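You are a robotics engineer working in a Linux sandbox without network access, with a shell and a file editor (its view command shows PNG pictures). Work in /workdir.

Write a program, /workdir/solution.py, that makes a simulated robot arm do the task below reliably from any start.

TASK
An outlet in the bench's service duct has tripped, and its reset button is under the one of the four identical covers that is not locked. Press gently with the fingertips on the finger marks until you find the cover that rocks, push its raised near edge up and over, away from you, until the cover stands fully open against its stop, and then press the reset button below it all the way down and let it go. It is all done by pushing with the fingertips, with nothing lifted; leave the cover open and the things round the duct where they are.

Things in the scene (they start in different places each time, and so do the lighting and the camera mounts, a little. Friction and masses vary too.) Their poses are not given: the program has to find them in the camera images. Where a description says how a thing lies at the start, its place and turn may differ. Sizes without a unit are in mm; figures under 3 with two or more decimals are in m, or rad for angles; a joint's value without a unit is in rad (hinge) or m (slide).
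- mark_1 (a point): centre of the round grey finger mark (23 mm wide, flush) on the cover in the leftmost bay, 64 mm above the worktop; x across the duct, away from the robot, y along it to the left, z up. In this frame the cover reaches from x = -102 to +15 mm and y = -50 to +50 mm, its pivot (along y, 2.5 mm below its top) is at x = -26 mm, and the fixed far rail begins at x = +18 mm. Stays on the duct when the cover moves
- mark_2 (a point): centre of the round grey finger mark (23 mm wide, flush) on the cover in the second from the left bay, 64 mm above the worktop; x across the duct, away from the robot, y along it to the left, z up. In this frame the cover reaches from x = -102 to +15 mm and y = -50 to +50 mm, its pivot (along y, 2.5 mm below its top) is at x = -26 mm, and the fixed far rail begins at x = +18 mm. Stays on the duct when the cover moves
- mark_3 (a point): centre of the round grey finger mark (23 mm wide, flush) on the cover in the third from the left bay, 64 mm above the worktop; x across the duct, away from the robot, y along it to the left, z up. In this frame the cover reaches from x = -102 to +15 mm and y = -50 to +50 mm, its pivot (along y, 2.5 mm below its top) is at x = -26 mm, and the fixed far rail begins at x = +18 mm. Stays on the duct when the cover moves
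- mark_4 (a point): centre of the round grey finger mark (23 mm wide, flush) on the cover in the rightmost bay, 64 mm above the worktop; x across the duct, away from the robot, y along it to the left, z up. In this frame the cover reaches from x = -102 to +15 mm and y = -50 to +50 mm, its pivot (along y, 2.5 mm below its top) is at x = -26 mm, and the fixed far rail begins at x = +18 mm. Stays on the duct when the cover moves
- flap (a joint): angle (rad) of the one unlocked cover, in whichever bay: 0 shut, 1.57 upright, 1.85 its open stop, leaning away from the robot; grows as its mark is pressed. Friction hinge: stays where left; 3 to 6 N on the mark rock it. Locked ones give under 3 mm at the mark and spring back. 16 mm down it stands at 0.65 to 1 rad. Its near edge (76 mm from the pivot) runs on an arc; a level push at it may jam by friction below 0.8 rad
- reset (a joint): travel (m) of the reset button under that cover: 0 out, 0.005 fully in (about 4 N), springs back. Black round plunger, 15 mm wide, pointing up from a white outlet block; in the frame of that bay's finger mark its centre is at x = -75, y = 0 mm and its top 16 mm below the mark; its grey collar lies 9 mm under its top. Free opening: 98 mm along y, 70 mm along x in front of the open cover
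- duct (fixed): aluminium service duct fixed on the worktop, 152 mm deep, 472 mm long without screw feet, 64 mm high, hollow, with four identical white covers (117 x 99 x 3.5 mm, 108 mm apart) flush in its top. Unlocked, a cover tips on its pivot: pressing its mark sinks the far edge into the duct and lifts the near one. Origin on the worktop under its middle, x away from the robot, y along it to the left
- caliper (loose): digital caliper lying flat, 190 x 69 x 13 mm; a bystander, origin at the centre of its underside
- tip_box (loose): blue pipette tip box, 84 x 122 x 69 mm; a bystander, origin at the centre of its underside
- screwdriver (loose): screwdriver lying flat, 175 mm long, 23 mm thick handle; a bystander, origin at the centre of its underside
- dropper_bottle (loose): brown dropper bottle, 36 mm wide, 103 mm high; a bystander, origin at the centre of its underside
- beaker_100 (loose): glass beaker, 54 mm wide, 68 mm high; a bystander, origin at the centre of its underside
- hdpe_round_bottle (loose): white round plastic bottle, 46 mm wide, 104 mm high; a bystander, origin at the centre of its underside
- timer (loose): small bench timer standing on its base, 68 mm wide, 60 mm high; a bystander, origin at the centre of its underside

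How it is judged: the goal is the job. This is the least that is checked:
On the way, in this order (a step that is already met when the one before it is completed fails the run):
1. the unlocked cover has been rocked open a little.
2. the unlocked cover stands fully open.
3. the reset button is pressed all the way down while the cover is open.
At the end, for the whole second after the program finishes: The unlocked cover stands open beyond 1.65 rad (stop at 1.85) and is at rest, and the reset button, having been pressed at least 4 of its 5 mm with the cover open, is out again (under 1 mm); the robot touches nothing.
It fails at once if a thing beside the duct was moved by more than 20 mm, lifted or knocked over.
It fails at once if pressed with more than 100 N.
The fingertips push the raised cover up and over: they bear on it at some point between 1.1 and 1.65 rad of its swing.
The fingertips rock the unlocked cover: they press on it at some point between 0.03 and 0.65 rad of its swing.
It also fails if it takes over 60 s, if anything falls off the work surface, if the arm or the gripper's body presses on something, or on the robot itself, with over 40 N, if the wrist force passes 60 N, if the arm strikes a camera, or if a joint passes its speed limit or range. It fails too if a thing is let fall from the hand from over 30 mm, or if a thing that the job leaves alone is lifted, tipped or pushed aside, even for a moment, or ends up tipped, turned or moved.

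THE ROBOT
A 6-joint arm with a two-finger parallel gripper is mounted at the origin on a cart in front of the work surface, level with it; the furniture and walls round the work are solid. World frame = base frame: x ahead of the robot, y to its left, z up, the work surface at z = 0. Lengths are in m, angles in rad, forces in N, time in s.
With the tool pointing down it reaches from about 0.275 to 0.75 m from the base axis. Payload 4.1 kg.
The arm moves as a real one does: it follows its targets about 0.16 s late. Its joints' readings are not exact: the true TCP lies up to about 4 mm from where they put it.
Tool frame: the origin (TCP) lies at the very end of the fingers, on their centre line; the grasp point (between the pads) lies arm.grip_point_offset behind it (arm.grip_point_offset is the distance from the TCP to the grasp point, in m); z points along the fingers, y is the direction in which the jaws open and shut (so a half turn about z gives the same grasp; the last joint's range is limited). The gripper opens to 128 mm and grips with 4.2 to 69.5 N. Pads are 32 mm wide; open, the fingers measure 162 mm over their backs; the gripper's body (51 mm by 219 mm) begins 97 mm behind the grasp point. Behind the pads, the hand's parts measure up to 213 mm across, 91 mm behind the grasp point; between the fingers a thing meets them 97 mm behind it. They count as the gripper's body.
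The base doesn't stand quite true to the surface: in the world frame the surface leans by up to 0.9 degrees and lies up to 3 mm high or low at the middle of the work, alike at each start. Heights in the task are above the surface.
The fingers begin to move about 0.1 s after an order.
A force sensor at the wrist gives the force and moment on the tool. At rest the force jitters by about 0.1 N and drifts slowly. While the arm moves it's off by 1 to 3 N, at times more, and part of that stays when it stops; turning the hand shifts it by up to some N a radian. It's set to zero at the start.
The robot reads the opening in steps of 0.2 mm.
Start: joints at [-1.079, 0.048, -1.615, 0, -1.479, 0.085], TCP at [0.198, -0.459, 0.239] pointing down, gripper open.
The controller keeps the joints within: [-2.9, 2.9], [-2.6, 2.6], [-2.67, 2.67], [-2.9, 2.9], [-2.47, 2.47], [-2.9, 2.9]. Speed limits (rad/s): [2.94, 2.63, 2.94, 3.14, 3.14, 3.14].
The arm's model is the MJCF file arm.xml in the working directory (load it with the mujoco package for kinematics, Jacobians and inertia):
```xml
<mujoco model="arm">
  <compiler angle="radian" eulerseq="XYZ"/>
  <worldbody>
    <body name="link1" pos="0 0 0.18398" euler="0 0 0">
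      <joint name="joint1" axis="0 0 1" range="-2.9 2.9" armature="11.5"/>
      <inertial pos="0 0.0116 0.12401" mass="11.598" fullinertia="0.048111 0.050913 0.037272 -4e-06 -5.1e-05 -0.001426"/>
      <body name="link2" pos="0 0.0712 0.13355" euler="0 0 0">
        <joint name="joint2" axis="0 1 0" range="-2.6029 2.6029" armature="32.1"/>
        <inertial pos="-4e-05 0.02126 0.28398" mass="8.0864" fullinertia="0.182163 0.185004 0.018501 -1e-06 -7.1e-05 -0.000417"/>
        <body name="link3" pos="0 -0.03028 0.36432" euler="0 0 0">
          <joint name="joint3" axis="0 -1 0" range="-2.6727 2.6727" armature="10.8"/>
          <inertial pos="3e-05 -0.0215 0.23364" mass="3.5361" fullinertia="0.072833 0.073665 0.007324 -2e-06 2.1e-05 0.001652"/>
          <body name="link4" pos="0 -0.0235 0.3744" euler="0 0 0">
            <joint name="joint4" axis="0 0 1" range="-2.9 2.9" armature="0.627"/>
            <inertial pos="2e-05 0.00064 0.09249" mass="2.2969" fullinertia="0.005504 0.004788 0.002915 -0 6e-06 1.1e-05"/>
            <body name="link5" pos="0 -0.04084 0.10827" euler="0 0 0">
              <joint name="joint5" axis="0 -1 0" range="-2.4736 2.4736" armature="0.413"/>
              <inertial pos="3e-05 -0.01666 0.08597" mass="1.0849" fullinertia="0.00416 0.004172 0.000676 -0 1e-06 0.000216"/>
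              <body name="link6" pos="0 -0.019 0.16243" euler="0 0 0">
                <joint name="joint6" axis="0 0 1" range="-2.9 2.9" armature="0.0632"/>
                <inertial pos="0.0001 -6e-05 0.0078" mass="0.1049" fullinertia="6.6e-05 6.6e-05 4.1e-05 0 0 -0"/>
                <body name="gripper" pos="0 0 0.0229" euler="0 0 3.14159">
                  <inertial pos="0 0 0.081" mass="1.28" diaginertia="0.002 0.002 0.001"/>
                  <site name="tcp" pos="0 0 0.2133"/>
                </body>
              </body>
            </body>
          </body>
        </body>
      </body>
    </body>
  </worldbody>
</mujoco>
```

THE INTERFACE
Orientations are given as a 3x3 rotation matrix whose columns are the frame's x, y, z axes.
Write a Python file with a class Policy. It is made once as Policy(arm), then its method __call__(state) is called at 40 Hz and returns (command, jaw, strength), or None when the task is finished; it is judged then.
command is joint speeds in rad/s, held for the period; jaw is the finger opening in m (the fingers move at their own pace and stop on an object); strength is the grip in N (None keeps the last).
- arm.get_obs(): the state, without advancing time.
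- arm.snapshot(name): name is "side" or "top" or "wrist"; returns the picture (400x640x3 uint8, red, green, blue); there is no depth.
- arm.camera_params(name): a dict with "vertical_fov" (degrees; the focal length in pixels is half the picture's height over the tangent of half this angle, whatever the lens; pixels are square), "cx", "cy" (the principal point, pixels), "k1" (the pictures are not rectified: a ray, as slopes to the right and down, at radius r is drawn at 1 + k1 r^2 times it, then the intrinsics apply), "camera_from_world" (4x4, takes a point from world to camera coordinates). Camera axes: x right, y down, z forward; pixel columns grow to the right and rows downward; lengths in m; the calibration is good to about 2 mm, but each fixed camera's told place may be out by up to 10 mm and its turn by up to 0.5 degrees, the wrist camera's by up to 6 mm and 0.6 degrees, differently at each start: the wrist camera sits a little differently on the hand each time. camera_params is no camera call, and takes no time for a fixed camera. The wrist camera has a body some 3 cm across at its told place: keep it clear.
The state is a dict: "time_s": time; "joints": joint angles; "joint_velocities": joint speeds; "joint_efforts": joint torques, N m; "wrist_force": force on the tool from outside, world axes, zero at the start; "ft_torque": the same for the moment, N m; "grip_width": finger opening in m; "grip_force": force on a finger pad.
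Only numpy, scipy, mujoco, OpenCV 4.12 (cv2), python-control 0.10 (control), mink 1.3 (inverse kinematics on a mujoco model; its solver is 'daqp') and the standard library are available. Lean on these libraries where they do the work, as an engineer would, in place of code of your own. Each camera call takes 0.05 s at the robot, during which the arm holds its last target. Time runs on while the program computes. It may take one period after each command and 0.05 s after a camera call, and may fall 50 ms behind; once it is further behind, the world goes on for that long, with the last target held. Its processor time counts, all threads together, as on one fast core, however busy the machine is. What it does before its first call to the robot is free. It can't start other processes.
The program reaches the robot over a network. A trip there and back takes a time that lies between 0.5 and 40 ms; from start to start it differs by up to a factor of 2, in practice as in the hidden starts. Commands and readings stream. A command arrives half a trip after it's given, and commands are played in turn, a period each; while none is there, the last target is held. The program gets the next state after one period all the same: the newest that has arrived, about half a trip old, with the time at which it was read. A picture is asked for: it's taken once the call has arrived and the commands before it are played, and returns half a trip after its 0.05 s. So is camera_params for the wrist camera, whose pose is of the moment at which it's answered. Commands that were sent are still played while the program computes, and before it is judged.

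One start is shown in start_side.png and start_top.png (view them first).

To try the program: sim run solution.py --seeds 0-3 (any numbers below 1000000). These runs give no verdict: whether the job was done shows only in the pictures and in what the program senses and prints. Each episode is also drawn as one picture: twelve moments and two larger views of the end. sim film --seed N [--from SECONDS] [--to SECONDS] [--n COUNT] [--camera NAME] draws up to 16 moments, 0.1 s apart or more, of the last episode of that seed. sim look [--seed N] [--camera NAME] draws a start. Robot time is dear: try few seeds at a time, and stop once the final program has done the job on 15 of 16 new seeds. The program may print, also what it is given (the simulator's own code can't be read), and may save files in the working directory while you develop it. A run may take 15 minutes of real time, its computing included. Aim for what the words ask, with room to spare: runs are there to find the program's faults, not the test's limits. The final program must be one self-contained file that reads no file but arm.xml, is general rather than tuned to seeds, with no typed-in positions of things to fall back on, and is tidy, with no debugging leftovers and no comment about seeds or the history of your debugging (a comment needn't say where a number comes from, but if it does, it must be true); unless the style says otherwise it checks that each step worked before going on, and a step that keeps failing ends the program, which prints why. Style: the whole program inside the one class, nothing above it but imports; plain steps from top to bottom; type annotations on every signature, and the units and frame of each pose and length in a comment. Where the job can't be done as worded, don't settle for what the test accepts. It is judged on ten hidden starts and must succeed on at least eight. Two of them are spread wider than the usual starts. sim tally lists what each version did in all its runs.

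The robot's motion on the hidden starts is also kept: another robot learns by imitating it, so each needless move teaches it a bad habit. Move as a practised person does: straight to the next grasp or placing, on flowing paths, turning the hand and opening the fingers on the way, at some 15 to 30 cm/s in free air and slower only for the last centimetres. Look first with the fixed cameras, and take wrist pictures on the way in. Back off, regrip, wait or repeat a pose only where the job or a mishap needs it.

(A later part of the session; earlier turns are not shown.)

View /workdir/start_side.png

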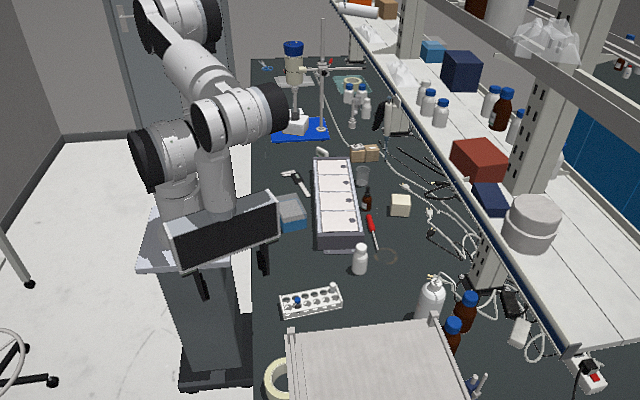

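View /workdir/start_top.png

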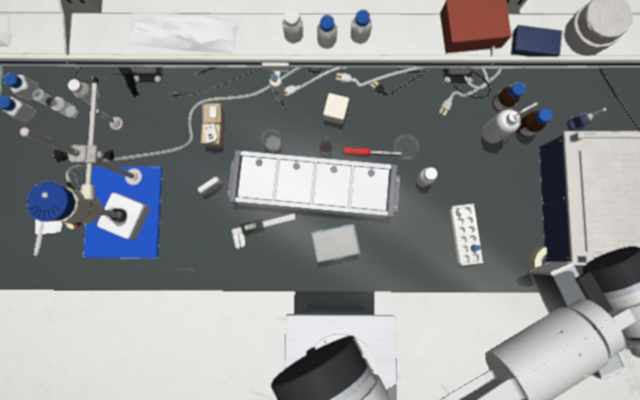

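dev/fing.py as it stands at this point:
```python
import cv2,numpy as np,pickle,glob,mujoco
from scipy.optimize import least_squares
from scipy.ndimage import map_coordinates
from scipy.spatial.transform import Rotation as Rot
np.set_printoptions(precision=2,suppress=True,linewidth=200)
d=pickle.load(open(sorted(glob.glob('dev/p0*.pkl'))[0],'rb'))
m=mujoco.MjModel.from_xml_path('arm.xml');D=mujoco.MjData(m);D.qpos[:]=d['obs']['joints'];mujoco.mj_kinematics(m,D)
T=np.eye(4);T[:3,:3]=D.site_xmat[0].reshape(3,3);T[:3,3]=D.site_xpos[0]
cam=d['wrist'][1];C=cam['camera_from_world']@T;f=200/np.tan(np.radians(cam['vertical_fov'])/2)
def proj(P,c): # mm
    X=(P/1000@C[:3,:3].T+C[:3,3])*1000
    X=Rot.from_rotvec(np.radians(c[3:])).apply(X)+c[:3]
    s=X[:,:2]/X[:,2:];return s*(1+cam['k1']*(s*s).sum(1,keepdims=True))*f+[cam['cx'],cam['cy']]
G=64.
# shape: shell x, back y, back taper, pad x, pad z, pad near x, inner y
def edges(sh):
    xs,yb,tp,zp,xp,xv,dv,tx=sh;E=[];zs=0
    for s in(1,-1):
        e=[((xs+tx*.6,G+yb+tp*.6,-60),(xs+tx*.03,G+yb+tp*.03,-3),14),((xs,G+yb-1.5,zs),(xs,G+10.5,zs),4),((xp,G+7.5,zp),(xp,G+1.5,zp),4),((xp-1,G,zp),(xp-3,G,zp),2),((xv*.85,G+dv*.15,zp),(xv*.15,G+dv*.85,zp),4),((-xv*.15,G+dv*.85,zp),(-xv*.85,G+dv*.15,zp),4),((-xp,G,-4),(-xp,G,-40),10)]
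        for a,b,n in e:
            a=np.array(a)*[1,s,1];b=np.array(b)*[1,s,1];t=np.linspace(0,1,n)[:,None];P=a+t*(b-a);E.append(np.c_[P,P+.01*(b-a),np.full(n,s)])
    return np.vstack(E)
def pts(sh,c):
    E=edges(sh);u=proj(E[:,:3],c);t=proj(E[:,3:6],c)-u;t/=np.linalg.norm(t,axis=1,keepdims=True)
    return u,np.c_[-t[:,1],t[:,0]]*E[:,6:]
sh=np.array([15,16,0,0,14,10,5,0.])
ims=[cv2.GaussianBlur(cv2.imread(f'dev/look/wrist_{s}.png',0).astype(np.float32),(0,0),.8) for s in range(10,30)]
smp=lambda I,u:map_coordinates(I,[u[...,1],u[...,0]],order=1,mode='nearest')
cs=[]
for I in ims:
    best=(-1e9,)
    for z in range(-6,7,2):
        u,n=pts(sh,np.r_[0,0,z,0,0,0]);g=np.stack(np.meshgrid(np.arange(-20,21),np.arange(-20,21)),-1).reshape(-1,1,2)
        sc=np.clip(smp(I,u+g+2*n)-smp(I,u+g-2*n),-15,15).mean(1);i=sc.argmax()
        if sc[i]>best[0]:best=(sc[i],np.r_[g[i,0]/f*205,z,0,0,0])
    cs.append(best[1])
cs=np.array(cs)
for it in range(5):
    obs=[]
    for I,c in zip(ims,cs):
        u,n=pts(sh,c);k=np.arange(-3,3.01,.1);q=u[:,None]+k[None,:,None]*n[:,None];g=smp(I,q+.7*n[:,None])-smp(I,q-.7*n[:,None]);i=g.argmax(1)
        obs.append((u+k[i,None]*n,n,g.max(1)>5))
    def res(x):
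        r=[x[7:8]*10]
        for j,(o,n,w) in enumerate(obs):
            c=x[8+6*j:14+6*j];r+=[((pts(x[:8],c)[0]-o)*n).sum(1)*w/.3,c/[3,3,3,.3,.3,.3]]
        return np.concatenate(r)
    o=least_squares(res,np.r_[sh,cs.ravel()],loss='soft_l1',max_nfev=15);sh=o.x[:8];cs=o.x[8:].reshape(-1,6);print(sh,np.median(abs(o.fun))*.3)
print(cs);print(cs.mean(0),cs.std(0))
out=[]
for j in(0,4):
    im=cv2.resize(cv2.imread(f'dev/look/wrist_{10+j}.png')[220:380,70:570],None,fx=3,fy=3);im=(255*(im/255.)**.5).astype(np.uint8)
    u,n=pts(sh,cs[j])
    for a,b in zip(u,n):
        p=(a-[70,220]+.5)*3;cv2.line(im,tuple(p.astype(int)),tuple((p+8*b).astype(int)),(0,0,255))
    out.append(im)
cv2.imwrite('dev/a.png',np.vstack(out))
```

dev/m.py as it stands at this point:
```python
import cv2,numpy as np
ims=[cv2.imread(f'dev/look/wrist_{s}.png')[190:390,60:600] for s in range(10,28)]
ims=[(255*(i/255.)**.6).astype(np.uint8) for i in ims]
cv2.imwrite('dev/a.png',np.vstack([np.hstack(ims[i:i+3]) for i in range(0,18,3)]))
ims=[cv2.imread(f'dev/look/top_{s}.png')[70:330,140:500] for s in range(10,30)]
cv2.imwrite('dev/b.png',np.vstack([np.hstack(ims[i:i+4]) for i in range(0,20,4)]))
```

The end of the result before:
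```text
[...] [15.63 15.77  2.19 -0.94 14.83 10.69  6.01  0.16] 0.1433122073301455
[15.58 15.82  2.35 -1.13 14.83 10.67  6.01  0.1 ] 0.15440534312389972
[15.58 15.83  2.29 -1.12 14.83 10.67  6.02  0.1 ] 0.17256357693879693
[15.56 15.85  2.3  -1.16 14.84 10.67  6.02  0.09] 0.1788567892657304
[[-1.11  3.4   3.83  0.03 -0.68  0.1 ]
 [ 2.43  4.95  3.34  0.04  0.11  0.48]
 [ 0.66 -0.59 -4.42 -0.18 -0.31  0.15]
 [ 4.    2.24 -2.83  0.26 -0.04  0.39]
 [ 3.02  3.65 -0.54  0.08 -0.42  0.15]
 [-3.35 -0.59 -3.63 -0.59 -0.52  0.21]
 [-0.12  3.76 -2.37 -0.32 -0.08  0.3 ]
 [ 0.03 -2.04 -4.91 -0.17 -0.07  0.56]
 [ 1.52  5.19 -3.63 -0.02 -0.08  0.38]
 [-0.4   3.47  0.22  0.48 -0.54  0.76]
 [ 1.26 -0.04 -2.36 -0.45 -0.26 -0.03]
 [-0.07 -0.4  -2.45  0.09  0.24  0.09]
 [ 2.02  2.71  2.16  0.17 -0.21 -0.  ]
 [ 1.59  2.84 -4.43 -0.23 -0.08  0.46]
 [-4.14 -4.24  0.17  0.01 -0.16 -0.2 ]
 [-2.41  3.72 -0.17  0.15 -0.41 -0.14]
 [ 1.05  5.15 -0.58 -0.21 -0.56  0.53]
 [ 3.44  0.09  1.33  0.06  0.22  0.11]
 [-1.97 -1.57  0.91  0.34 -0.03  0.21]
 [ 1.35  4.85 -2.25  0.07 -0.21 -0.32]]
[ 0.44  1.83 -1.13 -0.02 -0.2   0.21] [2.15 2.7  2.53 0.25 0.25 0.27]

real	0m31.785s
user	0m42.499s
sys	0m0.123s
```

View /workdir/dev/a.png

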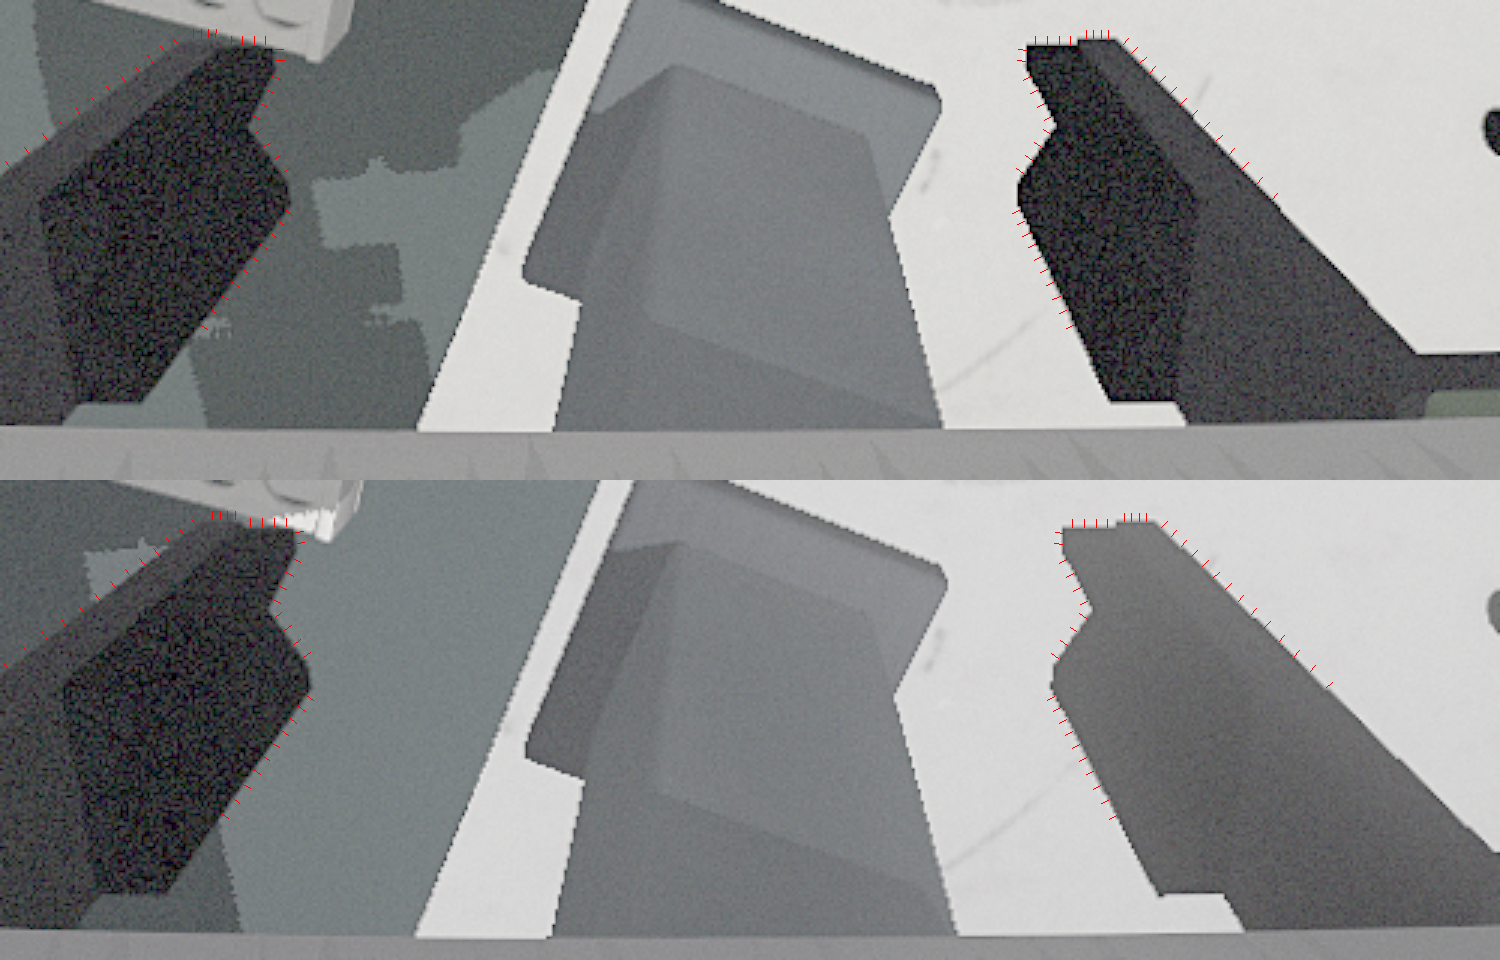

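```bash
cd /workdir; cat > solution.py <<'E'
from collections.abc import Callable, Generator
from itertools import combinations

import cv2
import mink
import mujoco
import numpy as np
from scipy.interpolate import BSpline
from scipy.ndimage import map_coordinates, maximum_filter
from scipy.optimize import minimize
from scipy.spatial.transform import Rotation


class Policy:
    PERIOD = 0.025
    MARK_Y = np.array([-0.162, -0.054, 0.054, 0.162])
    MARK_HEIGHT = 0.064
    MARK_RADIUS = 0.0115
    TIP = 0.016
    LEAN = 0.45

    def __init__(self, arm):
        self.arm = arm
        model = mujoco.MjModel.from_xml_path("arm.xml")
        self.target = mink.Configuration(model)
        self.reading = mink.Configuration(model)
        self.task = mink.FrameTask("tcp", "site", position_cost=1.0, orientation_cost=0.3)
        self.limits = [mink.ConfigurationLimit(model, min_distance_from_limits=0.03),
                       mink.VelocityLimit(model, {f"joint{i}": 2.0 for i in range(1, 7)})]
        self.state = arm.get_obs()
        self.target.update(self.state["joints"])
        self.steps = self._job()

    def __call__(self, state):
        self.state = state
        speeds = next(self.steps, None)
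        return None if speeds is None else (speeds, 0.0, 30.0)

    def _tcp(self, joints):
        self.reading.update(joints)
        return self.reading.get_transform_frame_to_world("tcp", "site").as_matrix()

    @staticmethod
    def _lens(params):
        focal = 200.0 / np.tan(np.radians(params["vertical_fov"]) / 2)
        return (np.array([[focal, 0, params["cx"]], [0, focal, params["cy"]], [0, 0, 1.0]]),
                np.array([params["k1"], 0.0, 0.0, 0.0]))

    @staticmethod
    def _log_grey(picture):
        return np.log(cv2.cvtColor(picture, cv2.COLOR_RGB2GRAY).astype(np.float32) + 10.0)

    def _calibrate(self, picture, params):
        matrix, distortion = self._lens(params)
        told = params["camera_from_world"] @ self._tcp(self.state["joints"])
        outline = np.array([[15.6, 17.2, -60], [15.6, 15.9, 0], [15.6, 9, 0], [14.8, 9, -1], [14.8, 0, -1],
                            [10.7, 0, -1], [0, 6, -1], [-10.7, 0, -1], [-14.8, 0, -1], [-14.8, 0, -40]]) / 1000
        outline[:, 1] += self.state["grip_width"] / 2 - 0.0002
        along = np.linspace(0.15, 0.85, 6)[:, None, None]
        sides = [outline, outline[::-1] * [1, -1, 1]]
        points = np.vstack([(s[:-1] + along * np.diff(s, axis=0)).reshape(-1, 3) for s in sides])
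        tangents = np.vstack([np.tile(np.diff(s, axis=0), (len(along), 1)) for s in sides])
        grey = cv2.GaussianBlur(self._log_grey(picture), (0, 0), 1.0)

        def pixels(p):
            slopes = p[..., :2] / p[..., 2:]
            return slopes * (1 + distortion[0] * (slopes ** 2).sum(-1, keepdims=True)) * matrix[0, 0] + matrix[:2, 2]

        seen = points @ told[:3, :3].T + told[:3, 3]
        step = pixels(seen + 0.01 * tangents @ told[:3, :3].T) - pixels(seen)
        outward = step[:, ::-1] * [-1, 1] / np.linalg.norm(step, axis=1, keepdims=True)

        def contrast(p):
            outer, inner = (map_coordinates(grey, np.moveaxis(pixels(p) + s * outward, -1, 0)[::-1], order=1, mode="nearest") for s in (1, -1))
            return np.arcsinh((outer - inner) / 0.05).mean(-1)

        def moved(x):
            change = np.eye(4)
            change[:3, :3] = Rotation.from_rotvec([0, 0, x[3] / 100]).as_matrix()
            change[:3, 3] = x[:3] / 1000
            return change

        grid = np.mgrid[-10:10.1:1, -10:10.1:1, -8:8.1:2].reshape(3, -1).T
        start = np.append(grid[contrast(seen + grid[:, None] / 1000).argmax()], 0.0)
        fit = minimize(lambda x: -contrast(seen @ moved(x)[:3, :3].T + moved(x)[:3, 3]), start, method="Nelder-Mead",
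                       options={"initial_simplex": start + np.eye(5, 4), "xatol": 0.05})
        self.fit = fit
        return moved(fit.x) @ told

    def _discs(self, picture, params, camera_from_frame, low, high, step):
        matrix, distortion = self._lens(params)
        camera_from_map = camera_from_frame[:3] @ np.array([[step, 0, low[0]], [0, step, low[1]], [0, 0, 0], [0, 0, 1]])
        size = tuple(int((b - a) / step) for a, b in zip(low, high))
        maps = cv2.initUndistortRectifyMap(matrix, distortion, None, np.linalg.inv(camera_from_map), size, cv2.CV_32FC1)
        flat = cv2.remap(self._log_grey(picture), *maps, cv2.INTER_LINEAR, borderMode=cv2.BORDER_REPLICATE)
        flat = cv2.GaussianBlur(flat, (0, 0), 0.8)
        gx, gy = cv2.Sobel(flat, cv2.CV_32F, 1, 0, scale=1 / 8), cv2.Sobel(flat, cv2.CV_32F, 0, 1, scale=1 / 8)
        norm = np.hypot(gx, gy) + 0.03
        radius = self.MARK_RADIUS / step
        v, u = np.mgrid[-int(radius) - 3:int(radius) + 4, -int(radius) - 3:int(radius) + 4]
        r = np.maximum(np.hypot(u, v), 1.0)
        ring = np.exp(-(r - radius) ** 2)
        ring /= ring.sum()
        score = cv2.filter2D(gx / norm, -1, ring * u / r) + cv2.filter2D(gy / norm, -1, ring * v / r)
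        self.dbg = flat, score
        rows, cols = np.nonzero((score == maximum_filter(score, 9)) & (score > 0.25))
        found = []
        for row, col in zip(rows, cols):
            patch = cv2.getRectSubPix(score, (5, 5), (float(col), float(row)))
            m = cv2.moments(np.maximum(patch - 0.6 * score[row, col], 0))
            found.append([low[0] + step * (col - 2 + m["m10"] / m["m00"]), low[1] + step * (row - 2 + m["m01"] / m["m00"]), score[row, col]])
        return np.reshape(found, (-1, 3))

    def _find_duct(self, picture, params):
        plane = np.eye(4)
        plane[2, 3] = self.MARK_HEIGHT
        discs = self._discs(picture, params, params["camera_from_world"] @ plane, (0.25, -0.5), (0.85, 0.5), 0.002)
        discs = discs[np.argsort(-discs[:, 2])[:40]]
        discs = discs[np.argsort(discs[:, 1])]
        best, best_score = None, 0.0
        for right, left in combinations(discs[:, :2], 2):
            if abs(np.linalg.norm(left - right) - np.ptp(self.MARK_Y)) > 0.012:
                continue
            gaps = np.linalg.norm(np.linspace(right, left, 4)[:, None] - discs[:, :2], axis=2)
            row = discs[gaps.argmin(1)]
            if gaps.min(1).max() < 0.005 and row[:, 2].sum() > best_score:
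                best, best_score = row, row[:, 2].sum()
        self.dbg2 = best, discs
        if best is None:
            return None
        along, middle = np.polyfit(self.MARK_Y, best[:, :2], 1)
        return np.array([*middle, self.MARK_HEIGHT, np.arctan2(-along[0], along[1])])
E
cat > dev/tv.py <<'E'
import sys,pickle,glob,time,cv2,numpy as np
sys.path.insert(0,'.')
from solution import Policy
np.set_printoptions(precision=3,suppress=True,linewidth=200)
d=pickle.load(open(sorted(glob.glob('dev/p0*.pkl'))[0],'rb'))
class A:
    def get_obs(s):return d['obs']
Policy._job=lambda s:None
p=Policy(A())
for s in range(10,30):
    t=time.time();p._calibrate(cv2.imread(f'dev/look/wrist_{s}.png')[...,::-1].copy(),d['wrist'][1]);t1=time.time()
    r=p._find_duct(cv2.imread(f'dev/look/top_{s}.png')[...,::-1].copy(),d['top'][1]);t2=time.time()
    b,ds=p.dbg2
    print(s,p.fit.x,round(p.fit.fun,2),'%.3f %.3f'%(t1-t,t2-t1),r,None if b is None else b[:,2],np.sort(ds[:,2])[::-1][[4,10,-1]],len(ds))
E
python dev/tv.py
cat > dev/lag.py <<'E'
import pickle,numpy as np
from scipy.optimize import least_squares
from scipy import signal
L=pickle.load(open('dev/p1.pkl','rb'))['log'];t=L[:,0];qc=L[:,14:20];q=L[:,20:26]
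tt=np.arange(0,t[-1],.005)
for j in range(6):
    def r(x):
        u=np.interp(tt-x[0],t,qc[:,j]-qc[0,j]);y=signal.lsim(([1],[1/x[1]**2,2*x[2]/x[1],1]),u,tt)[1]
        return np.interp(t,tt,y)-(q[:,j]-q[0,j])
    o=least_squares(r,[.05,20,1],diff_step=1e-3);print(j,o.x,o.fun.std(),o.x[0]+2*o.x[2]/o.x[1])
E
python dev/lag.py
```

```text
10 [-3.951  3.325  3.371 -0.198] -3.41 0.067 0.043 [ 0.564  0.073  0.064 -0.263] [0.63  0.648 0.648 0.653] [0.648 0.504 0.408] 40
11 [2.613 4.963 3.064 0.486] -3.74 0.062 0.043 [ 0.522 -0.027  0.064 -0.05 ] [0.73  0.749 0.709 0.72 ] [0.709 0.601 0.457] 40
12 [-0.612  0.064 -4.605  0.129] -3.8 0.061 0.046 [0.515 0.039 0.064 0.089] [0.637 0.675 0.629 0.687] [0.65  0.578 0.424] 40
13 [ 3.706  1.399 -2.679  0.575] -3.21 0.062 0.043 [0.605 0.062 0.064 0.262] [0.693 0.668 0.677 0.686] [0.668 0.49  0.4  ] 40
14 [ 1.208  3.401 -0.81  -0.03 ] -3.24 0.061 0.043 [0.523 0.121 0.064 0.166] [0.664 0.639 0.67  0.673] [0.667 0.562 0.436] 40
15 [-5.478  1.477 -4.38   0.207] -3.2 0.061 0.041 [ 0.588  0.002  0.064 -0.122] [0.476 0.498 0.544 0.546] [0.544 0.498 0.408] 40
16 [-0.515  4.932 -2.639  0.423] -3.2 0.065 0.041 [ 0.558 -0.038  0.064 -0.017] [0.665 0.572 0.645 0.572] [0.648 0.565 0.444] 40
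17 [-0.334 -1.395 -5.065  0.825] -3.91 0.062 0.041 [ 0.621  0.054  0.064 -0.014] [0.618 0.669 0.69  0.653] [0.618 0.529 0.435] 40
18 [ 1.226  5.257 -3.529  0.642] -3.69 0.062 0.043 [ 0.538 -0.007  0.064  0.101] [0.637 0.604 0.627 0.62 ] [0.604 0.533 0.412] 40
19 [-2.75   1.902  0.059  0.863] -3.51 0.062 0.042 [0.504 0.074 0.064 0.142] [0.693 0.661 0.658 0.677] [0.661 0.507 0.401] 40
20 [ 0.255  1.483 -2.722 -0.008] -3.28 0.059 0.043 [0.533 0.015 0.064 0.251] [0.716 0.718 0.626 0.758] [0.689 0.597 0.44 ] 40
21 [ 0.816 -0.712 -2.305  0.069] -3.87 0.062 0.042 [0.549 0.151 0.064 0.081] [0.591 0.591 0.597 0.637] [0.607 0.548 0.449] 40
22 [ 1.121  2.25   2.065 -0.231] -3.85 0.059 0.044 [0.509 0.014 0.064 0.165] [0.632 0.634 0.604 0.594] [0.606 0.55  0.437] 40
23 [ 1.168  3.713 -4.637  0.59 ] -3.74 0.061 0.044 [ 0.589  0.177  0.064 -0.08 ] [0.647 0.662 0.683 0.643] [0.658 0.583 0.48 ] 40
24 [-4.874 -4.218  0.176 -0.572] -3.97 0.061 0.041 None None [0.594 0.561 0.455] 40
25 [-4.116  3.23  -0.238 -0.49 ] -3.6 0.061 0.043 [0.569 0.035 0.064 0.042] [0.64  0.596 0.63  0.683] [0.64  0.555 0.425] 40
26 [-1.23   5.883 -0.612  0.763] -3.56 0.057 0.041 [0.544 0.07  0.064 0.298] [0.642 0.623 0.617 0.626] [0.623 0.525 0.409] 40
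27 [ 4.234 -0.038  1.503  0.118] -3.93 0.059 0.042 [0.545 0.055 0.064 0.004] [0.624 0.56  0.574 0.607] [0.609 0.574 0.444] 40
28 [-2.226 -2.667  1.084  0.213] -3.93 0.062 0.042 [ 0.538  0.011  0.064 -0.07 ] [0.622 0.582 0.588 0.643] [0.643 0.582 0.491] 40
29 [ 0.521  4.66  -2.094 -0.592] -3.55 0.057 0.042 [ 0.56   0.069  0.064 -0.135] [0.698 0.689 0.64  0.699] [0.689 0.552 0.425] 40
0 [ 0.06328533 22.7168121   0.91770857] 0.0004214882183848912 0.14408086696957573
1 [ 0.11482458 20.63951408  0.40157257] 0.0010752879026898927 0.15373756790532317
2 [ 0.10830006 69.43394408  1.20145727] 0.0006329087966088408 0.1429072642631704
3 [6.16985125e-02 1.21287463e+02 5.24831504e+00] 0.00026113690958853863 0.14824191801172398
4 [ 0.03391215 19.27648288  1.09412022] 0.0005090008615054965 0.14743080238582623
5 [ 0.02313296 17.17102898  1.07137231] 0.0001905724148191971 0.14792132283701864
```

```bash
cd /workdir; cat >> dev/tv.py <<'E'
out=[]
for s in (24,15,20,25):
    im=cv2.imread(f'dev/look/top_{s}.png');p._find_duct(im[...,::-1].copy(),d['top'][1]);fl,sc=p.dbg
    out.append(np.hstack([np.exp(fl)-10,sc*350]).clip(0,255).astype(np.uint8)[100:460].reshape(360,-1))
cv2.imwrite('dev/a.png',cv2.resize(np.vstack([np.hstack(out[:2]),np.hstack(out[2:])]),None,fx=1.4,fy=1.4))
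E
python dev/tv.py >/dev/null
```

View /workdir/dev/a.png

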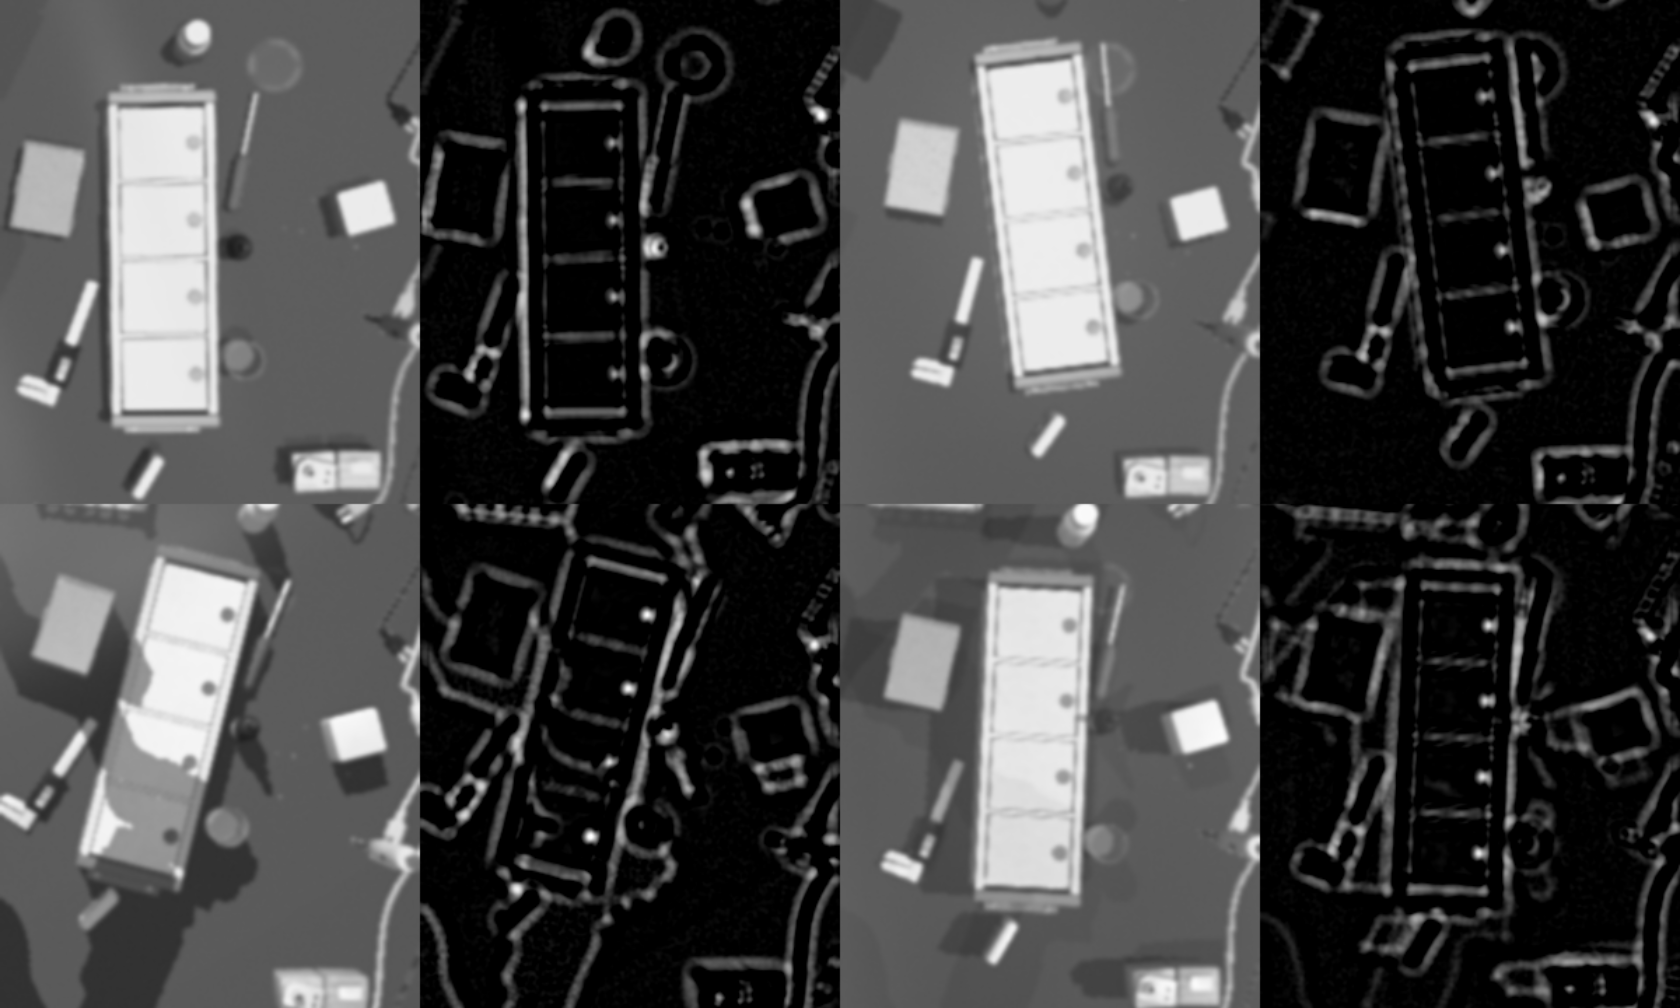

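```bash
cd /workdir; cat > solution.py <<'E'
from collections.abc import Generator, Iterator
from typing import Any

import cv2
import mink
import mujoco
import numpy as np
from scipy.interpolate import BSpline
from scipy.ndimage import map_coordinates
from scipy.optimize import minimize
from scipy.spatial.transform import Rotation


class Policy:
    """Finds the duct's unlocked cover, swings it open and presses the reset button under it.

    Frames: world = robot base; tool = TCP; duct = origin midway along the row of finger marks,
    x across the duct away from the robot, y along it to the left, z up.
    A hand pose is (x, y, z, lean, turn): the TCP in the duct frame (m), the fingers' lean from
    straight down towards +x (rad), and the hand's turn about z (rad).
    Steps that move are generators: they yield joint speeds (rad/s) and return whether they worked.
    """

    PERIOD = 0.025  # s
    MARKS_Y = np.array([-0.162, -0.054, 0.054, 0.162])  # m, duct frame; rightmost (nearest the start) first
    MARK_HEIGHT = 0.064  # m above the worktop
    MARK_RADIUS = 0.0115  # m
    PIVOT = np.array([-0.026, -0.0025])  # m, duct frame (x, z)
    EDGE_RADIUS = 0.076  # m, from the pivot to a cover's near edge
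    OPEN_ANGLE = 1.85  # rad
    BUTTON = np.array([-0.075, -0.016])  # m, duct frame (x, z) of the button's top
    TIP = 0.016  # m, half the fingertips' width along tool x
    LEAN = 0.5  # rad; puts one edge of the fingertips on a mark and keeps the other above the far rail
    CREEP = 0.015  # m/s, when about to touch
    ACCELERATION = 0.7  # m/s^2

    def __init__(self, arm: Any) -> None:
        self.arm = arm
        model = mujoco.MjModel.from_xml_path("arm.xml")
        self.target = mink.Configuration(model)
        self.reading = mink.Configuration(model)
        self.task = mink.FrameTask("tcp", "site", position_cost=1.0, orientation_cost=0.3)
        self.limits = [mink.ConfigurationLimit(model, min_distance_from_limits=0.03),
                       mink.VelocityLimit(model, {f"joint{i}": 2.0 for i in range(1, 7)})]
        self.state = arm.get_obs()
        self.target.update(self.state["joints"])
        self.forces: list[np.ndarray] = []  # N, world axes, one per period
        self.speed = 0.0  # m/s, commanded along the path
        self.steps = self._job()

    def __call__(self, state: dict[str, Any]) -> tuple[np.ndarray, float, float] | None:
        self.state = state
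        self.forces.append(state["wrist_force"])
        speeds = next(self.steps, None)
        return None if speeds is None else (speeds, 0.0, 30.0)

    # ---- The job ----

    def _job(self) -> Iterator[np.ndarray]:
        if not self._find_duct() or not self._calibrate_wrist():
            return
        for y in self.MARKS_Y:
            if not (yield from self._reach_mark(y)):
                return
            if (yield from self._rock(y)):
                break
        yield from self._swing_open(y)
        yield from self._press_button(y)

    def _reach_mark(self, y: float) -> Generator[np.ndarray, None, bool]:
        far = self.pose[2] > 0.1
        rise, drop = (0.0, 0.11) if far else (0.035, 0.03)
        path = [self._on_edge(-0.003, y, drop), self._on_edge(-0.003, y, 0.004)]
        if not far:
            path.insert(0, self.pose + [0, 0, rise, 0, 0])
        seen = False
        for speeds in self._glide(path, 0.3, self.CREEP):
            yield speeds
            if not seen and np.linalg.norm(self.pose[:3] - path[-1][:3]) < (0.10 if far else 0.05):
                seen = self._look(y)
        return seen

    def _rock(self, y: float) -> Generator[np.ndarray, None, bool]:
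        self._tare()
        for speeds in self._glide([self._on_edge(-0.003, y, -0.007)], self.CREEP, self.CREEP):
            yield speeds
            if self._force()[2] > 11.0:
                self.speed = 0.0
                return False
        for speeds in self._glide([self._on_edge(-0.009, y, -0.0125)], 0.025, 0.0):
            yield speeds
            if self._force()[2] > 11.0:
                self.speed = 0.0
                return False
        yield from self._hold(0.15)
        return True

    def _swing_open(self, y: float) -> Generator[np.ndarray, None, bool]:
        start = self._behind_cover(y, 0.45)
        yield from self._glide([self.pose + [0, 0, 0.04, 0, 0], np.array([-0.01, y, 0.085, 0.25, 0]),
                                np.array([start[0] - 0.01, y, 0.085, 0, 0]), start + [-0.008, 0, 0.02, 0, 0], start], 0.3, 0.0)
        self._tare()
        yield from self._glide([self._behind_cover(y, a) for a in np.linspace(0.5, 1.72, 14)], 0.1, self.CREEP)
        for speeds in self._glide([self._behind_cover(y, 2.0)], self.CREEP, 0.0):
            yield speeds
            if self._force()[0] < -6.0:
                self.speed = 0.0
                return True
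        return False

    def _press_button(self, y: float) -> Generator[np.ndarray, None, bool]:
        x, z = self.BUTTON
        yield from self._glide([np.array([x, y, self.pose[2], 0, 0]), np.array([x, y, z + 0.02, 0, 0]), np.array([x, y, z + 0.004, 0, 0])], 0.2, self.CREEP)
        self._tare()
        for speeds in self._glide([np.array([x, y, z - 0.012, 0, 0])], self.CREEP, 0.0):
            yield speeds
            if self._force()[2] > 9.0:
                self.speed = 0.0
                break
        yield from self._glide([np.array([x, y, 0.04, 0, 0]), np.array([x - 0.02, y, 0.09, 0, 0])], 0.2, 0.0)
        yield from self._hold(0.2)
        return True

    # ---- Hand poses ----

    def _on_edge(self, x: float, y: float, z: float) -> np.ndarray:
        """Leaning hand pose with the fingertips' lower edge at (x, y, z) (m, duct frame)."""
        return np.array([x + self.TIP * np.cos(self.LEAN), y, z + self.TIP * np.sin(self.LEAN), self.LEAN, 0.0])

    def _behind_cover(self, y: float, angle: float) -> np.ndarray:
        """Upright hand pose with the fingertips against the near edge of a cover at this angle (rad)."""
        overlap = 0.012  # m, how far the fingertips reach down past the edge
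        radius = self.EDGE_RADIUS - (overlap if angle > np.pi / 2 else 0.0)  # m, pivot to the contact
        x = self.PIVOT[0] - radius * np.cos(angle) - 0.001 - self.TIP
        return np.array([x, y, self.PIVOT[1] + self.EDGE_RADIUS * np.sin(angle) - overlap, 0.0, 0.0])

    # ---- Motion and touch ----

    def _glide(self, points: list[np.ndarray], top_speed: float, end_speed: float) -> Iterator[np.ndarray]:
        """Follows the spline from the present hand pose past the given ones to the last (speeds in m/s)."""
        control = np.array([self.pose, *points])
        degree = min(3, len(points))
        knots = np.r_[np.zeros(degree), np.linspace(0, 1, len(control) - degree + 1), np.ones(degree)]
        poses = BSpline(knots, control, degree)(np.linspace(0, 1, 150))
        chords = np.diff(poses, axis=0) * [1, 1, 1, 0.2, 0.1]  # m; turning counts as travel too
        lengths = np.linalg.norm(chords, axis=1) + 1e-9  # m
        curvature = np.linalg.norm(np.diff(chords / lengths[:, None], axis=0), axis=1) / lengths[1:] + 1e-6  # 1/m
        allowed = np.r_[self.speed ** 2, np.minimum(top_speed ** 2, self.ACCELERATION / curvature), end_speed ** 2]
        travel = np.r_[0.0, np.cumsum(lengths)]  # m
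        speed = np.sqrt((allowed + 2 * self.ACCELERATION * np.abs(travel[:, None] - travel)).min(axis=1))  # m/s
        times = np.r_[0.0, np.cumsum(2 * lengths / (speed[:-1] + speed[1:]))]  # s
        for t in np.linspace(0, times[-1], max(1, round(times[-1] / self.PERIOD)) + 1)[1:]:
            self.speed = np.interp(t, times, speed)
            self.pose = np.array([np.interp(t, times, column) for column in poses.T])
            yield self._command()

    def _hold(self, seconds: float) -> Iterator[np.ndarray]:
        self.speed = 0.0
        for _ in range(round(seconds / self.PERIOD)):
            yield self._command()

    def _command(self) -> np.ndarray:
        """Joint speeds (rad/s) to the present hand pose; a new sighting of the duct is eased in."""
        self.eased += 0.2 * (self.duct - self.eased)
        hand = np.eye(4)  # m, duct from tool
        hand[:3, :3] = Rotation.from_euler("ZYX", [self.pose[4], -self.pose[3], np.pi]).as_matrix()
        hand[:3, 3] = self.pose[:3]
        self.task.set_target(mink.SE3.from_matrix(self._frame(self.eased) @ hand))
        speeds = mink.solve_ik(self.target, [self.task], self.PERIOD, "daqp", damping=1e-6, limits=self.limits)
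        self.target.integrate_inplace(speeds, self.PERIOD)
        return speeds

    @staticmethod
    def _frame(place: np.ndarray) -> np.ndarray:
        """World from a level frame (4x4, m) at (x, y, z, yaw) (m and rad, world)."""
        frame = np.eye(4)
        frame[:3, :3] = Rotation.from_euler("z", place[3]).as_matrix()
        frame[:3, 3] = place[:3]
        return frame

    def _tcp(self, joints: np.ndarray) -> np.ndarray:
        """World from tool (4x4, m) at these joint angles (rad)."""
        self.reading.update(joints)
        return self.reading.get_transform_frame_to_world("tcp", "site").as_matrix()

    def _tare(self) -> None:
        self.zero = np.median(self.forces[-24:], axis=0)  # N, world axes

    def _force(self) -> np.ndarray:
        """Force on the fingertips since the last tare (N, duct axes)."""
        return (np.mean(self.forces[-2:], axis=0) - self.zero) @ self._frame(self.duct)[:3, :3]

    # ---- Vision ----

    @staticmethod
    def _lens(params: dict[str, Any]) -> tuple[np.ndarray, np.ndarray]:
        """OpenCV's camera matrix (pixels) and distortion coefficients."""
        focal = 200.0 / np.tan(np.radians(params["vertical_fov"]) / 2)
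        return (np.array([[focal, 0, params["cx"]], [0, focal, params["cy"]], [0, 0, 1.0]]),
                np.array([params["k1"], 0.0, 0.0, 0.0]))

    def _picture(self, camera: str) -> np.ndarray:
        """Log brightness, in which an edge is as strong in shadow as in light."""
        return np.log(cv2.cvtColor(self.arm.snapshot(camera), cv2.COLOR_RGB2GRAY).astype(np.float32) + 10.0)

    def _flatten(self, picture: np.ndarray, params: dict[str, Any], camera_from_frame: np.ndarray,
                 corner: np.ndarray, size: tuple[int, int], step: float) -> np.ndarray:
        """Map of a frame's plane z = 0: columns run along x and rows along y from corner, step apart (m)."""
        frame_from_map = np.array([[step, 0, corner[0]], [0, step, corner[1]], [0, 0, 0], [0, 0, 1]])
        maps = cv2.initUndistortRectifyMap(*self._lens(params), None, np.linalg.inv(camera_from_frame[:3] @ frame_from_map),
                                           size, cv2.CV_32FC1)
        return cv2.remap(picture, *maps, cv2.INTER_LINEAR, borderMode=cv2.BORDER_REPLICATE)

    def _find_duct(self) -> bool:
        """Matches a drawing of the duct's top, at each turn, to the top camera's map of the bench."""
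        params = self.arm.camera_params("top")
        step, corner = 0.004, np.array([0.05, -0.65])  # m, world
        plane = self._frame(np.array([0, 0, self.MARK_HEIGHT, 0]))
        bench = self._flatten(self._picture("top"), params, params["camera_from_world"] @ plane, corner, (240, 340), step)
        bench -= cv2.GaussianBlur(bench, (0, 0), 6)
        v, u = np.mgrid[-70:71, -70:71] * step  # m, world axes, from the duct frame's origin
        matches = []
        for yaw in np.arange(-0.8, 0.8, 0.02):
            x, y = u * np.cos(yaw) + v * np.sin(yaw), v * np.cos(yaw) - u * np.sin(yaw)  # m, duct frame
            inside = np.minimum(0.076 - np.abs(x + 0.0435), 0.228 - np.abs(y))  # m, within the outline
            off_mark = np.hypot(x, np.abs(np.abs(y) - 0.108) - 0.054) - self.MARK_RADIUS  # m
            drawing = (np.clip(inside / step, -0.5, 0.5) + 0.5 * np.clip(off_mark / step, -0.5, 0.5)).astype(np.float32)
            drawing -= cv2.GaussianBlur(drawing, (0, 0), 6)
            _, score, _, at = cv2.minMaxLoc(cv2.matchTemplate(bench, drawing, cv2.TM_CCORR))
            matches.append((score / np.sum(drawing ** 2), *(corner + step * (np.array(at) + 70)), self.MARK_HEIGHT, yaw))
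        score, *place = max(matches)
        self.top_score = score
        if score < 0.4:
            print("Stopped: the top camera does not show the duct.")
            return False
        self.duct = np.array(place)  # m and rad, world: (x, y, z, yaw) of the duct frame
        self.eased = self.duct.copy()  # the same, as used for commands
        hand = np.linalg.inv(self._frame(self.duct)) @ self._tcp(self.state["joints"])  # m, duct from tool
        self.pose = np.array([*hand[:3, 3], 0.0, np.arctan2(hand[1, 0], hand[0, 0])])  # commanded hand pose
        return True

    def _calibrate_wrist(self) -> bool:
        """Corrects the wrist camera's told pose by fitting the open fingers' outline in its picture."""
        self.wrist = self.arm.camera_params("wrist")
        matrix, distortion = self._lens(self.wrist)
        told = self.wrist["camera_from_world"] @ self._tcp(self.state["joints"])  # m, camera from tool
        picture = cv2.GaussianBlur(self._picture("wrist"), (0, 0), 1.0)
        # mm, tool axes from the middle of a pad's face: the finger's back, its tip, the pad's groove and its rim
        outline = np.array([[15.6, 17.2, -60], [15.6, 15.9, 0], [15.6, 9, 0], [14.8, 9, -1], [14.8, 0, -1],
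                            [10.7, 0, -1], [0, 6, -1], [-10.7, 0, -1], [-14.8, 0, -1], [-14.8, 0, -40]])
        finger = outline / 1000 + [0, self.state["grip_width"] / 2 - 0.0002, 0]  # m, tool frame
        fingers = np.array([finger, finger[::-1] * [1, -1, 1]]) @ told[:3, :3].T + told[:3, 3]  # m, camera frame
        points = np.linspace(fingers[:, :-1], fingers[:, 1:], 8)  # m, camera frame, along each edge

        def pixels(p: np.ndarray) -> np.ndarray:
            slopes = p[..., :2] / p[..., 2:]
            return slopes * (1 + distortion[0] * (slopes ** 2).sum(-1, keepdims=True)) * matrix[0, 0] + matrix[:2, 2]

        along = (pixels(points[2:]) - pixels(points[:-2])).reshape(-1, 2)
        outward = along[:, ::-1] * [-1, 1] / np.linalg.norm(along, axis=1, keepdims=True)
        points = points[1:-1].reshape(-1, 3)

        def contrast(p: np.ndarray) -> np.ndarray:
            outer, inner = (map_coordinates(picture.T, np.moveaxis(pixels(p) + side * outward, -1, 0), order=1,
                                            mode="nearest") for side in (1, -1))
            return np.arcsinh((outer - inner) / 0.05).mean(-1)

        def misfit(change: np.ndarray) -> float:
            moved = self._frame(change)
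            return -contrast(points @ moved[:3, :3].T + moved[:3, 3])

        shifts = np.mgrid[-10:11, -10:11, -8:9:2].reshape(3, -1).T / 1000  # m, camera frame
        start = np.append(shifts[contrast(points + shifts[:, None]).argmax()], 0.0)  # and a roll, rad
        fit = minimize(misfit, start, method="Nelder-Mead",
                       options={"initial_simplex": start + np.eye(5, 4) * [0.001, 0.001, 0.001, 0.01], "xatol": 1e-4})
        self.fit = fit
        if fit.fun > -1.5:
            print("Stopped: the wrist camera does not show the fingers.")
            return False
        self.camera_from_tool = self._frame(fit.x) @ told  # m
        return True

    def _look(self, y: float) -> bool:
        """Places the duct anew from a wrist picture of the marks round y (m, duct frame)."""
        picture = self._picture("wrist")
        state = self.arm.get_obs()
        return self._sight(picture, state["joints"] - 0.05 * state["joint_velocities"], y)

    def _sight(self, picture, joints, y):
        camera_from_duct = self.camera_from_tool @ np.linalg.inv(self._tcp(joints)) @ self._frame(self.duct)  # m
        step, reach = 0.001, 45  # m per map pixel; pixels searched round each mark
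        v, u = np.mgrid[-14:15, -14:15]
        radius = np.maximum(np.hypot(u, v), 1.0)
        ring = np.exp(-(radius - self.MARK_RADIUS / step) ** 2)
        ring /= ring.sum()
        marks, found = [], []  # m, duct frame: y of each mark seen, and where its ray meets z = 0
        self.scores = []
        for mark in self.MARKS_Y[np.abs(self.MARKS_Y - y) < 0.25]:
            corner = np.array([0.0, mark]) - reach * step  # m, duct frame
            flat = self._flatten(picture, self.wrist, camera_from_duct, corner, (2 * reach + 1,) * 2, step)
            gy, gx = np.gradient(cv2.GaussianBlur(flat, (0, 0), 0.8))
            gx, gy = np.array([gx, gy]) / (np.hypot(gx, gy) + 0.02)
            # Round a dark disc the brightness rises outwards on all sides; along a straight edge, to one side only.
            score = (cv2.filter2D(gx, -1, ring * u / radius) + cv2.filter2D(gy, -1, ring * v / radius)
                     - np.hypot(cv2.filter2D(gx, -1, ring), cv2.filter2D(gy, -1, ring)))[14:-14, 14:-14]
            self.scores.append(round(float(score.max()), 2))
            if score.max() > 0.35:
                peak = cv2.moments(np.maximum(score - 0.8 * score.max(), 0))
                marks.append(mark)
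                found.append(corner + step * (14 + np.array([peak["m10"], peak["m01"]]) / peak["m00"]))
        if len(marks) < 2:
            return False
        along, origin = np.polyfit(marks, found, 1)
        scale = np.linalg.norm(along)  # the marks' known spacing tells how far off their plane is
        if abs(scale - 1) > 0.07 or abs(along[0]) > 0.07:
            return False
        eye = np.linalg.inv(camera_from_duct)[:3, 3]  # m, duct frame
        origin = eye + (np.append(origin, 0.0) - eye) / scale  # m, duct frame
        self.duct = np.append((self._frame(self.duct) @ np.append(origin, 1.0))[:3], self.duct[3] + np.arctan2(-along[0], along[1]))
        return True
E
cat > dev/tv.py <<'E'
import sys,pickle,glob,time,cv2,numpy as np
sys.path.insert(0,'.')
from solution import Policy
np.set_printoptions(precision=3,suppress=True,linewidth=200)
d=pickle.load(open(sorted(glob.glob('dev/p0*.pkl'))[0],'rb'))
class A:
    def get_obs(a):return d['obs']
    def camera_params(a,c):return d[c][1]
    def snapshot(a,c):return cv2.imread(f'dev/look/{c}_{s}.png')[...,::-1].copy()
p=Policy(A())
for s in range(10,30):
    t=time.time();p._calibrate_wrist();t1=time.time()
    p._find_duct();t2=time.time()
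    print(s,p.fit.x*1000,round(p.fit.fun,2),'%.3f %.3f'%(t1-t,t2-t1),p.duct,p.top_score)
E
python dev/tv.py
```

```text
10 [-3.958  3.326  3.368 -2.069] -3.41 0.068 0.102 [ 0.562  0.062  0.064 -0.26 ] 0.59101117
11 [2.617 4.976 3.081 4.968] -3.74 0.054 0.100 [ 0.522 -0.038  0.064 -0.04 ] 0.8694573
12 [-0.611  0.059 -4.596  1.384] -3.8 0.057 0.102 [0.514 0.054 0.064 0.08 ] 0.6897462
13 [ 3.712  1.387 -2.637  5.947] -3.21 0.055 0.097 [0.602 0.07  0.064 0.26 ] 0.5785551
14 [ 1.186  3.407 -0.842 -0.542] -3.24 0.053 0.097 [0.522 0.13  0.064 0.16 ] 0.6082355
15 [-5.486  1.468 -4.318  1.965] -3.2 0.054 0.099 [ 0.59   0.014  0.064 -0.12 ] 0.5403589
16 [-0.513  4.946 -2.59   4.285] -3.2 0.052 0.098 [ 0.558 -0.054  0.064 -0.02 ] 0.7434484
17 [-0.341 -1.399 -5.096  8.313] -3.91 0.052 0.098 [0.622 0.046 0.064 0.   ] 0.6245818
18 [ 1.227  5.255 -3.546  6.496] -3.68 0.054 0.098 [ 0.538 -0.022  0.064  0.1  ] 0.6499917
19 [-2.765  1.916  0.088  8.467] -3.51 0.051 0.096 [0.506 0.058 0.064 0.14 ] 0.6468525
20 [ 0.232  1.494 -2.732 -0.621] -3.28 0.053 0.098 [0.534 0.006 0.064 0.26 ] 0.71210724
21 [ 0.815 -0.718 -2.32   0.636] -3.87 0.054 0.098 [0.55  0.138 0.064 0.08 ] 0.5788037
22 [ 1.111  2.243  2.093 -2.248] -3.85 0.051 0.099 [0.506 0.03  0.064 0.16 ] 0.66454273
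23 [ 1.168  3.712 -4.617  5.915] -3.74 0.057 0.100 [ 0.586  0.166  0.064 -0.08 ] 0.885395
24 [-4.876 -4.216  0.173 -5.804] -3.97 0.052 0.098 [0.526 0.086 0.064 0.   ] 0.70487726
25 [-4.108  3.22  -0.242 -4.858] -3.6 0.049 0.096 [0.57  0.022 0.064 0.04 ] 0.65870774
26 [-1.222  5.875 -0.614  7.678] -3.56 0.055 0.094 [0.538 0.082 0.064 0.3  ] 0.6119893
27 [ 4.232 -0.042  1.518  1.214] -3.93 0.053 0.093 [0.546 0.038 0.064 0.   ] 0.7447026
28 [-2.219 -2.666  1.079  2.099] -3.92 0.051 0.096 [ 0.538  0.002  0.064 -0.06 ] 0.8014234
29 [ 0.528  4.668 -2.121 -6.091] -3.55 0.053 0.096 [ 0.562  0.082  0.064 -0.14 ] 0.6756773
```

```bash
cd /workdir; for L in 0.214 0.238; do sed -i -E "s/0\.2[0-9]+ - np.abs\(y\)\)/$L - np.abs(y))/" solution.py; python dev/tv.py | cut -d']' -f2- | cut -c19- > dev/o$L; done; paste dev/o0.214 dev/o0.238
```

```text
 [ 0.566  0.074  0.064 -0.26 ] 0.64817625	 [ 0.562  0.066  0.064 -0.26 ] 0.5819686
 [ 0.522 -0.026  0.064 -0.06 ] 0.89448214	 [ 0.522 -0.026  0.064 -0.06 ] 0.81775147
[0.514 0.038 0.064 0.08 ] 0.745597	[0.514 0.042 0.064 0.1  ] 0.6626297
 [0.602 0.062 0.064 0.26 ] 0.6189881	 [0.598 0.078 0.064 0.26 ] 0.5534444
 [0.522 0.122 0.064 0.16 ] 0.6661965	 [0.526 0.102 0.064 0.16 ] 0.59133124
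[ 0.59   0.002  0.064 -0.12 ] 0.5707231	[ 0.586 -0.018  0.064 -0.12 ] 0.5132164
[ 0.558 -0.038  0.064 -0.02 ] 0.7835611	[ 0.558 -0.038  0.064 -0.02 ] 0.72714806
 [ 0.622  0.054  0.064 -0.02 ] 0.6545488	 [ 0.622  0.07   0.064 -0.02 ] 0.59846836
 [ 0.538 -0.006  0.064  0.1  ] 0.69813126	 [ 0.538 -0.006  0.064  0.1  ] 0.6392804
 [0.502 0.074 0.064 0.14 ] 0.7074537	 [0.502 0.074 0.064 0.14 ] 0.6103284
 [0.53  0.018 0.064 0.26 ] 0.7857441	 [0.534 0.01  0.064 0.26 ] 0.67045534
 [0.55  0.15  0.064 0.08 ] 0.6483457	 [0.55  0.15  0.064 0.08 ] 0.5830911
 [0.51  0.014 0.064 0.16 ] 0.72059464	 [0.51  0.014 0.064 0.16 ] 0.65814334
 [ 0.59   0.178  0.064 -0.08 ] 0.90749365	 [ 0.59   0.178  0.064 -0.08 ] 0.8843816
 [0.526 0.07  0.064 0.   ] 0.71394265	 [ 0.526  0.07   0.064 -0.02 ] 0.6532126
[0.57  0.034 0.064 0.04 ] 0.6934547	[0.57  0.034 0.064 0.04 ] 0.6363029
 [0.542 0.07  0.064 0.3  ] 0.67765003	 [0.542 0.07  0.064 0.3  ] 0.5919611
 [0.546 0.054 0.064 0.   ] 0.74847907	 [0.546 0.05  0.064 0.   ] 0.72908807
 [ 0.538  0.014  0.064 -0.06 ] 0.84796226	 [ 0.538  0.01   0.064 -0.06 ] 0.78506565
 [ 0.558  0.07   0.064 -0.14 ] 0.74683136	 [ 0.558  0.066  0.064 -0.14 ] 0.6462755
```

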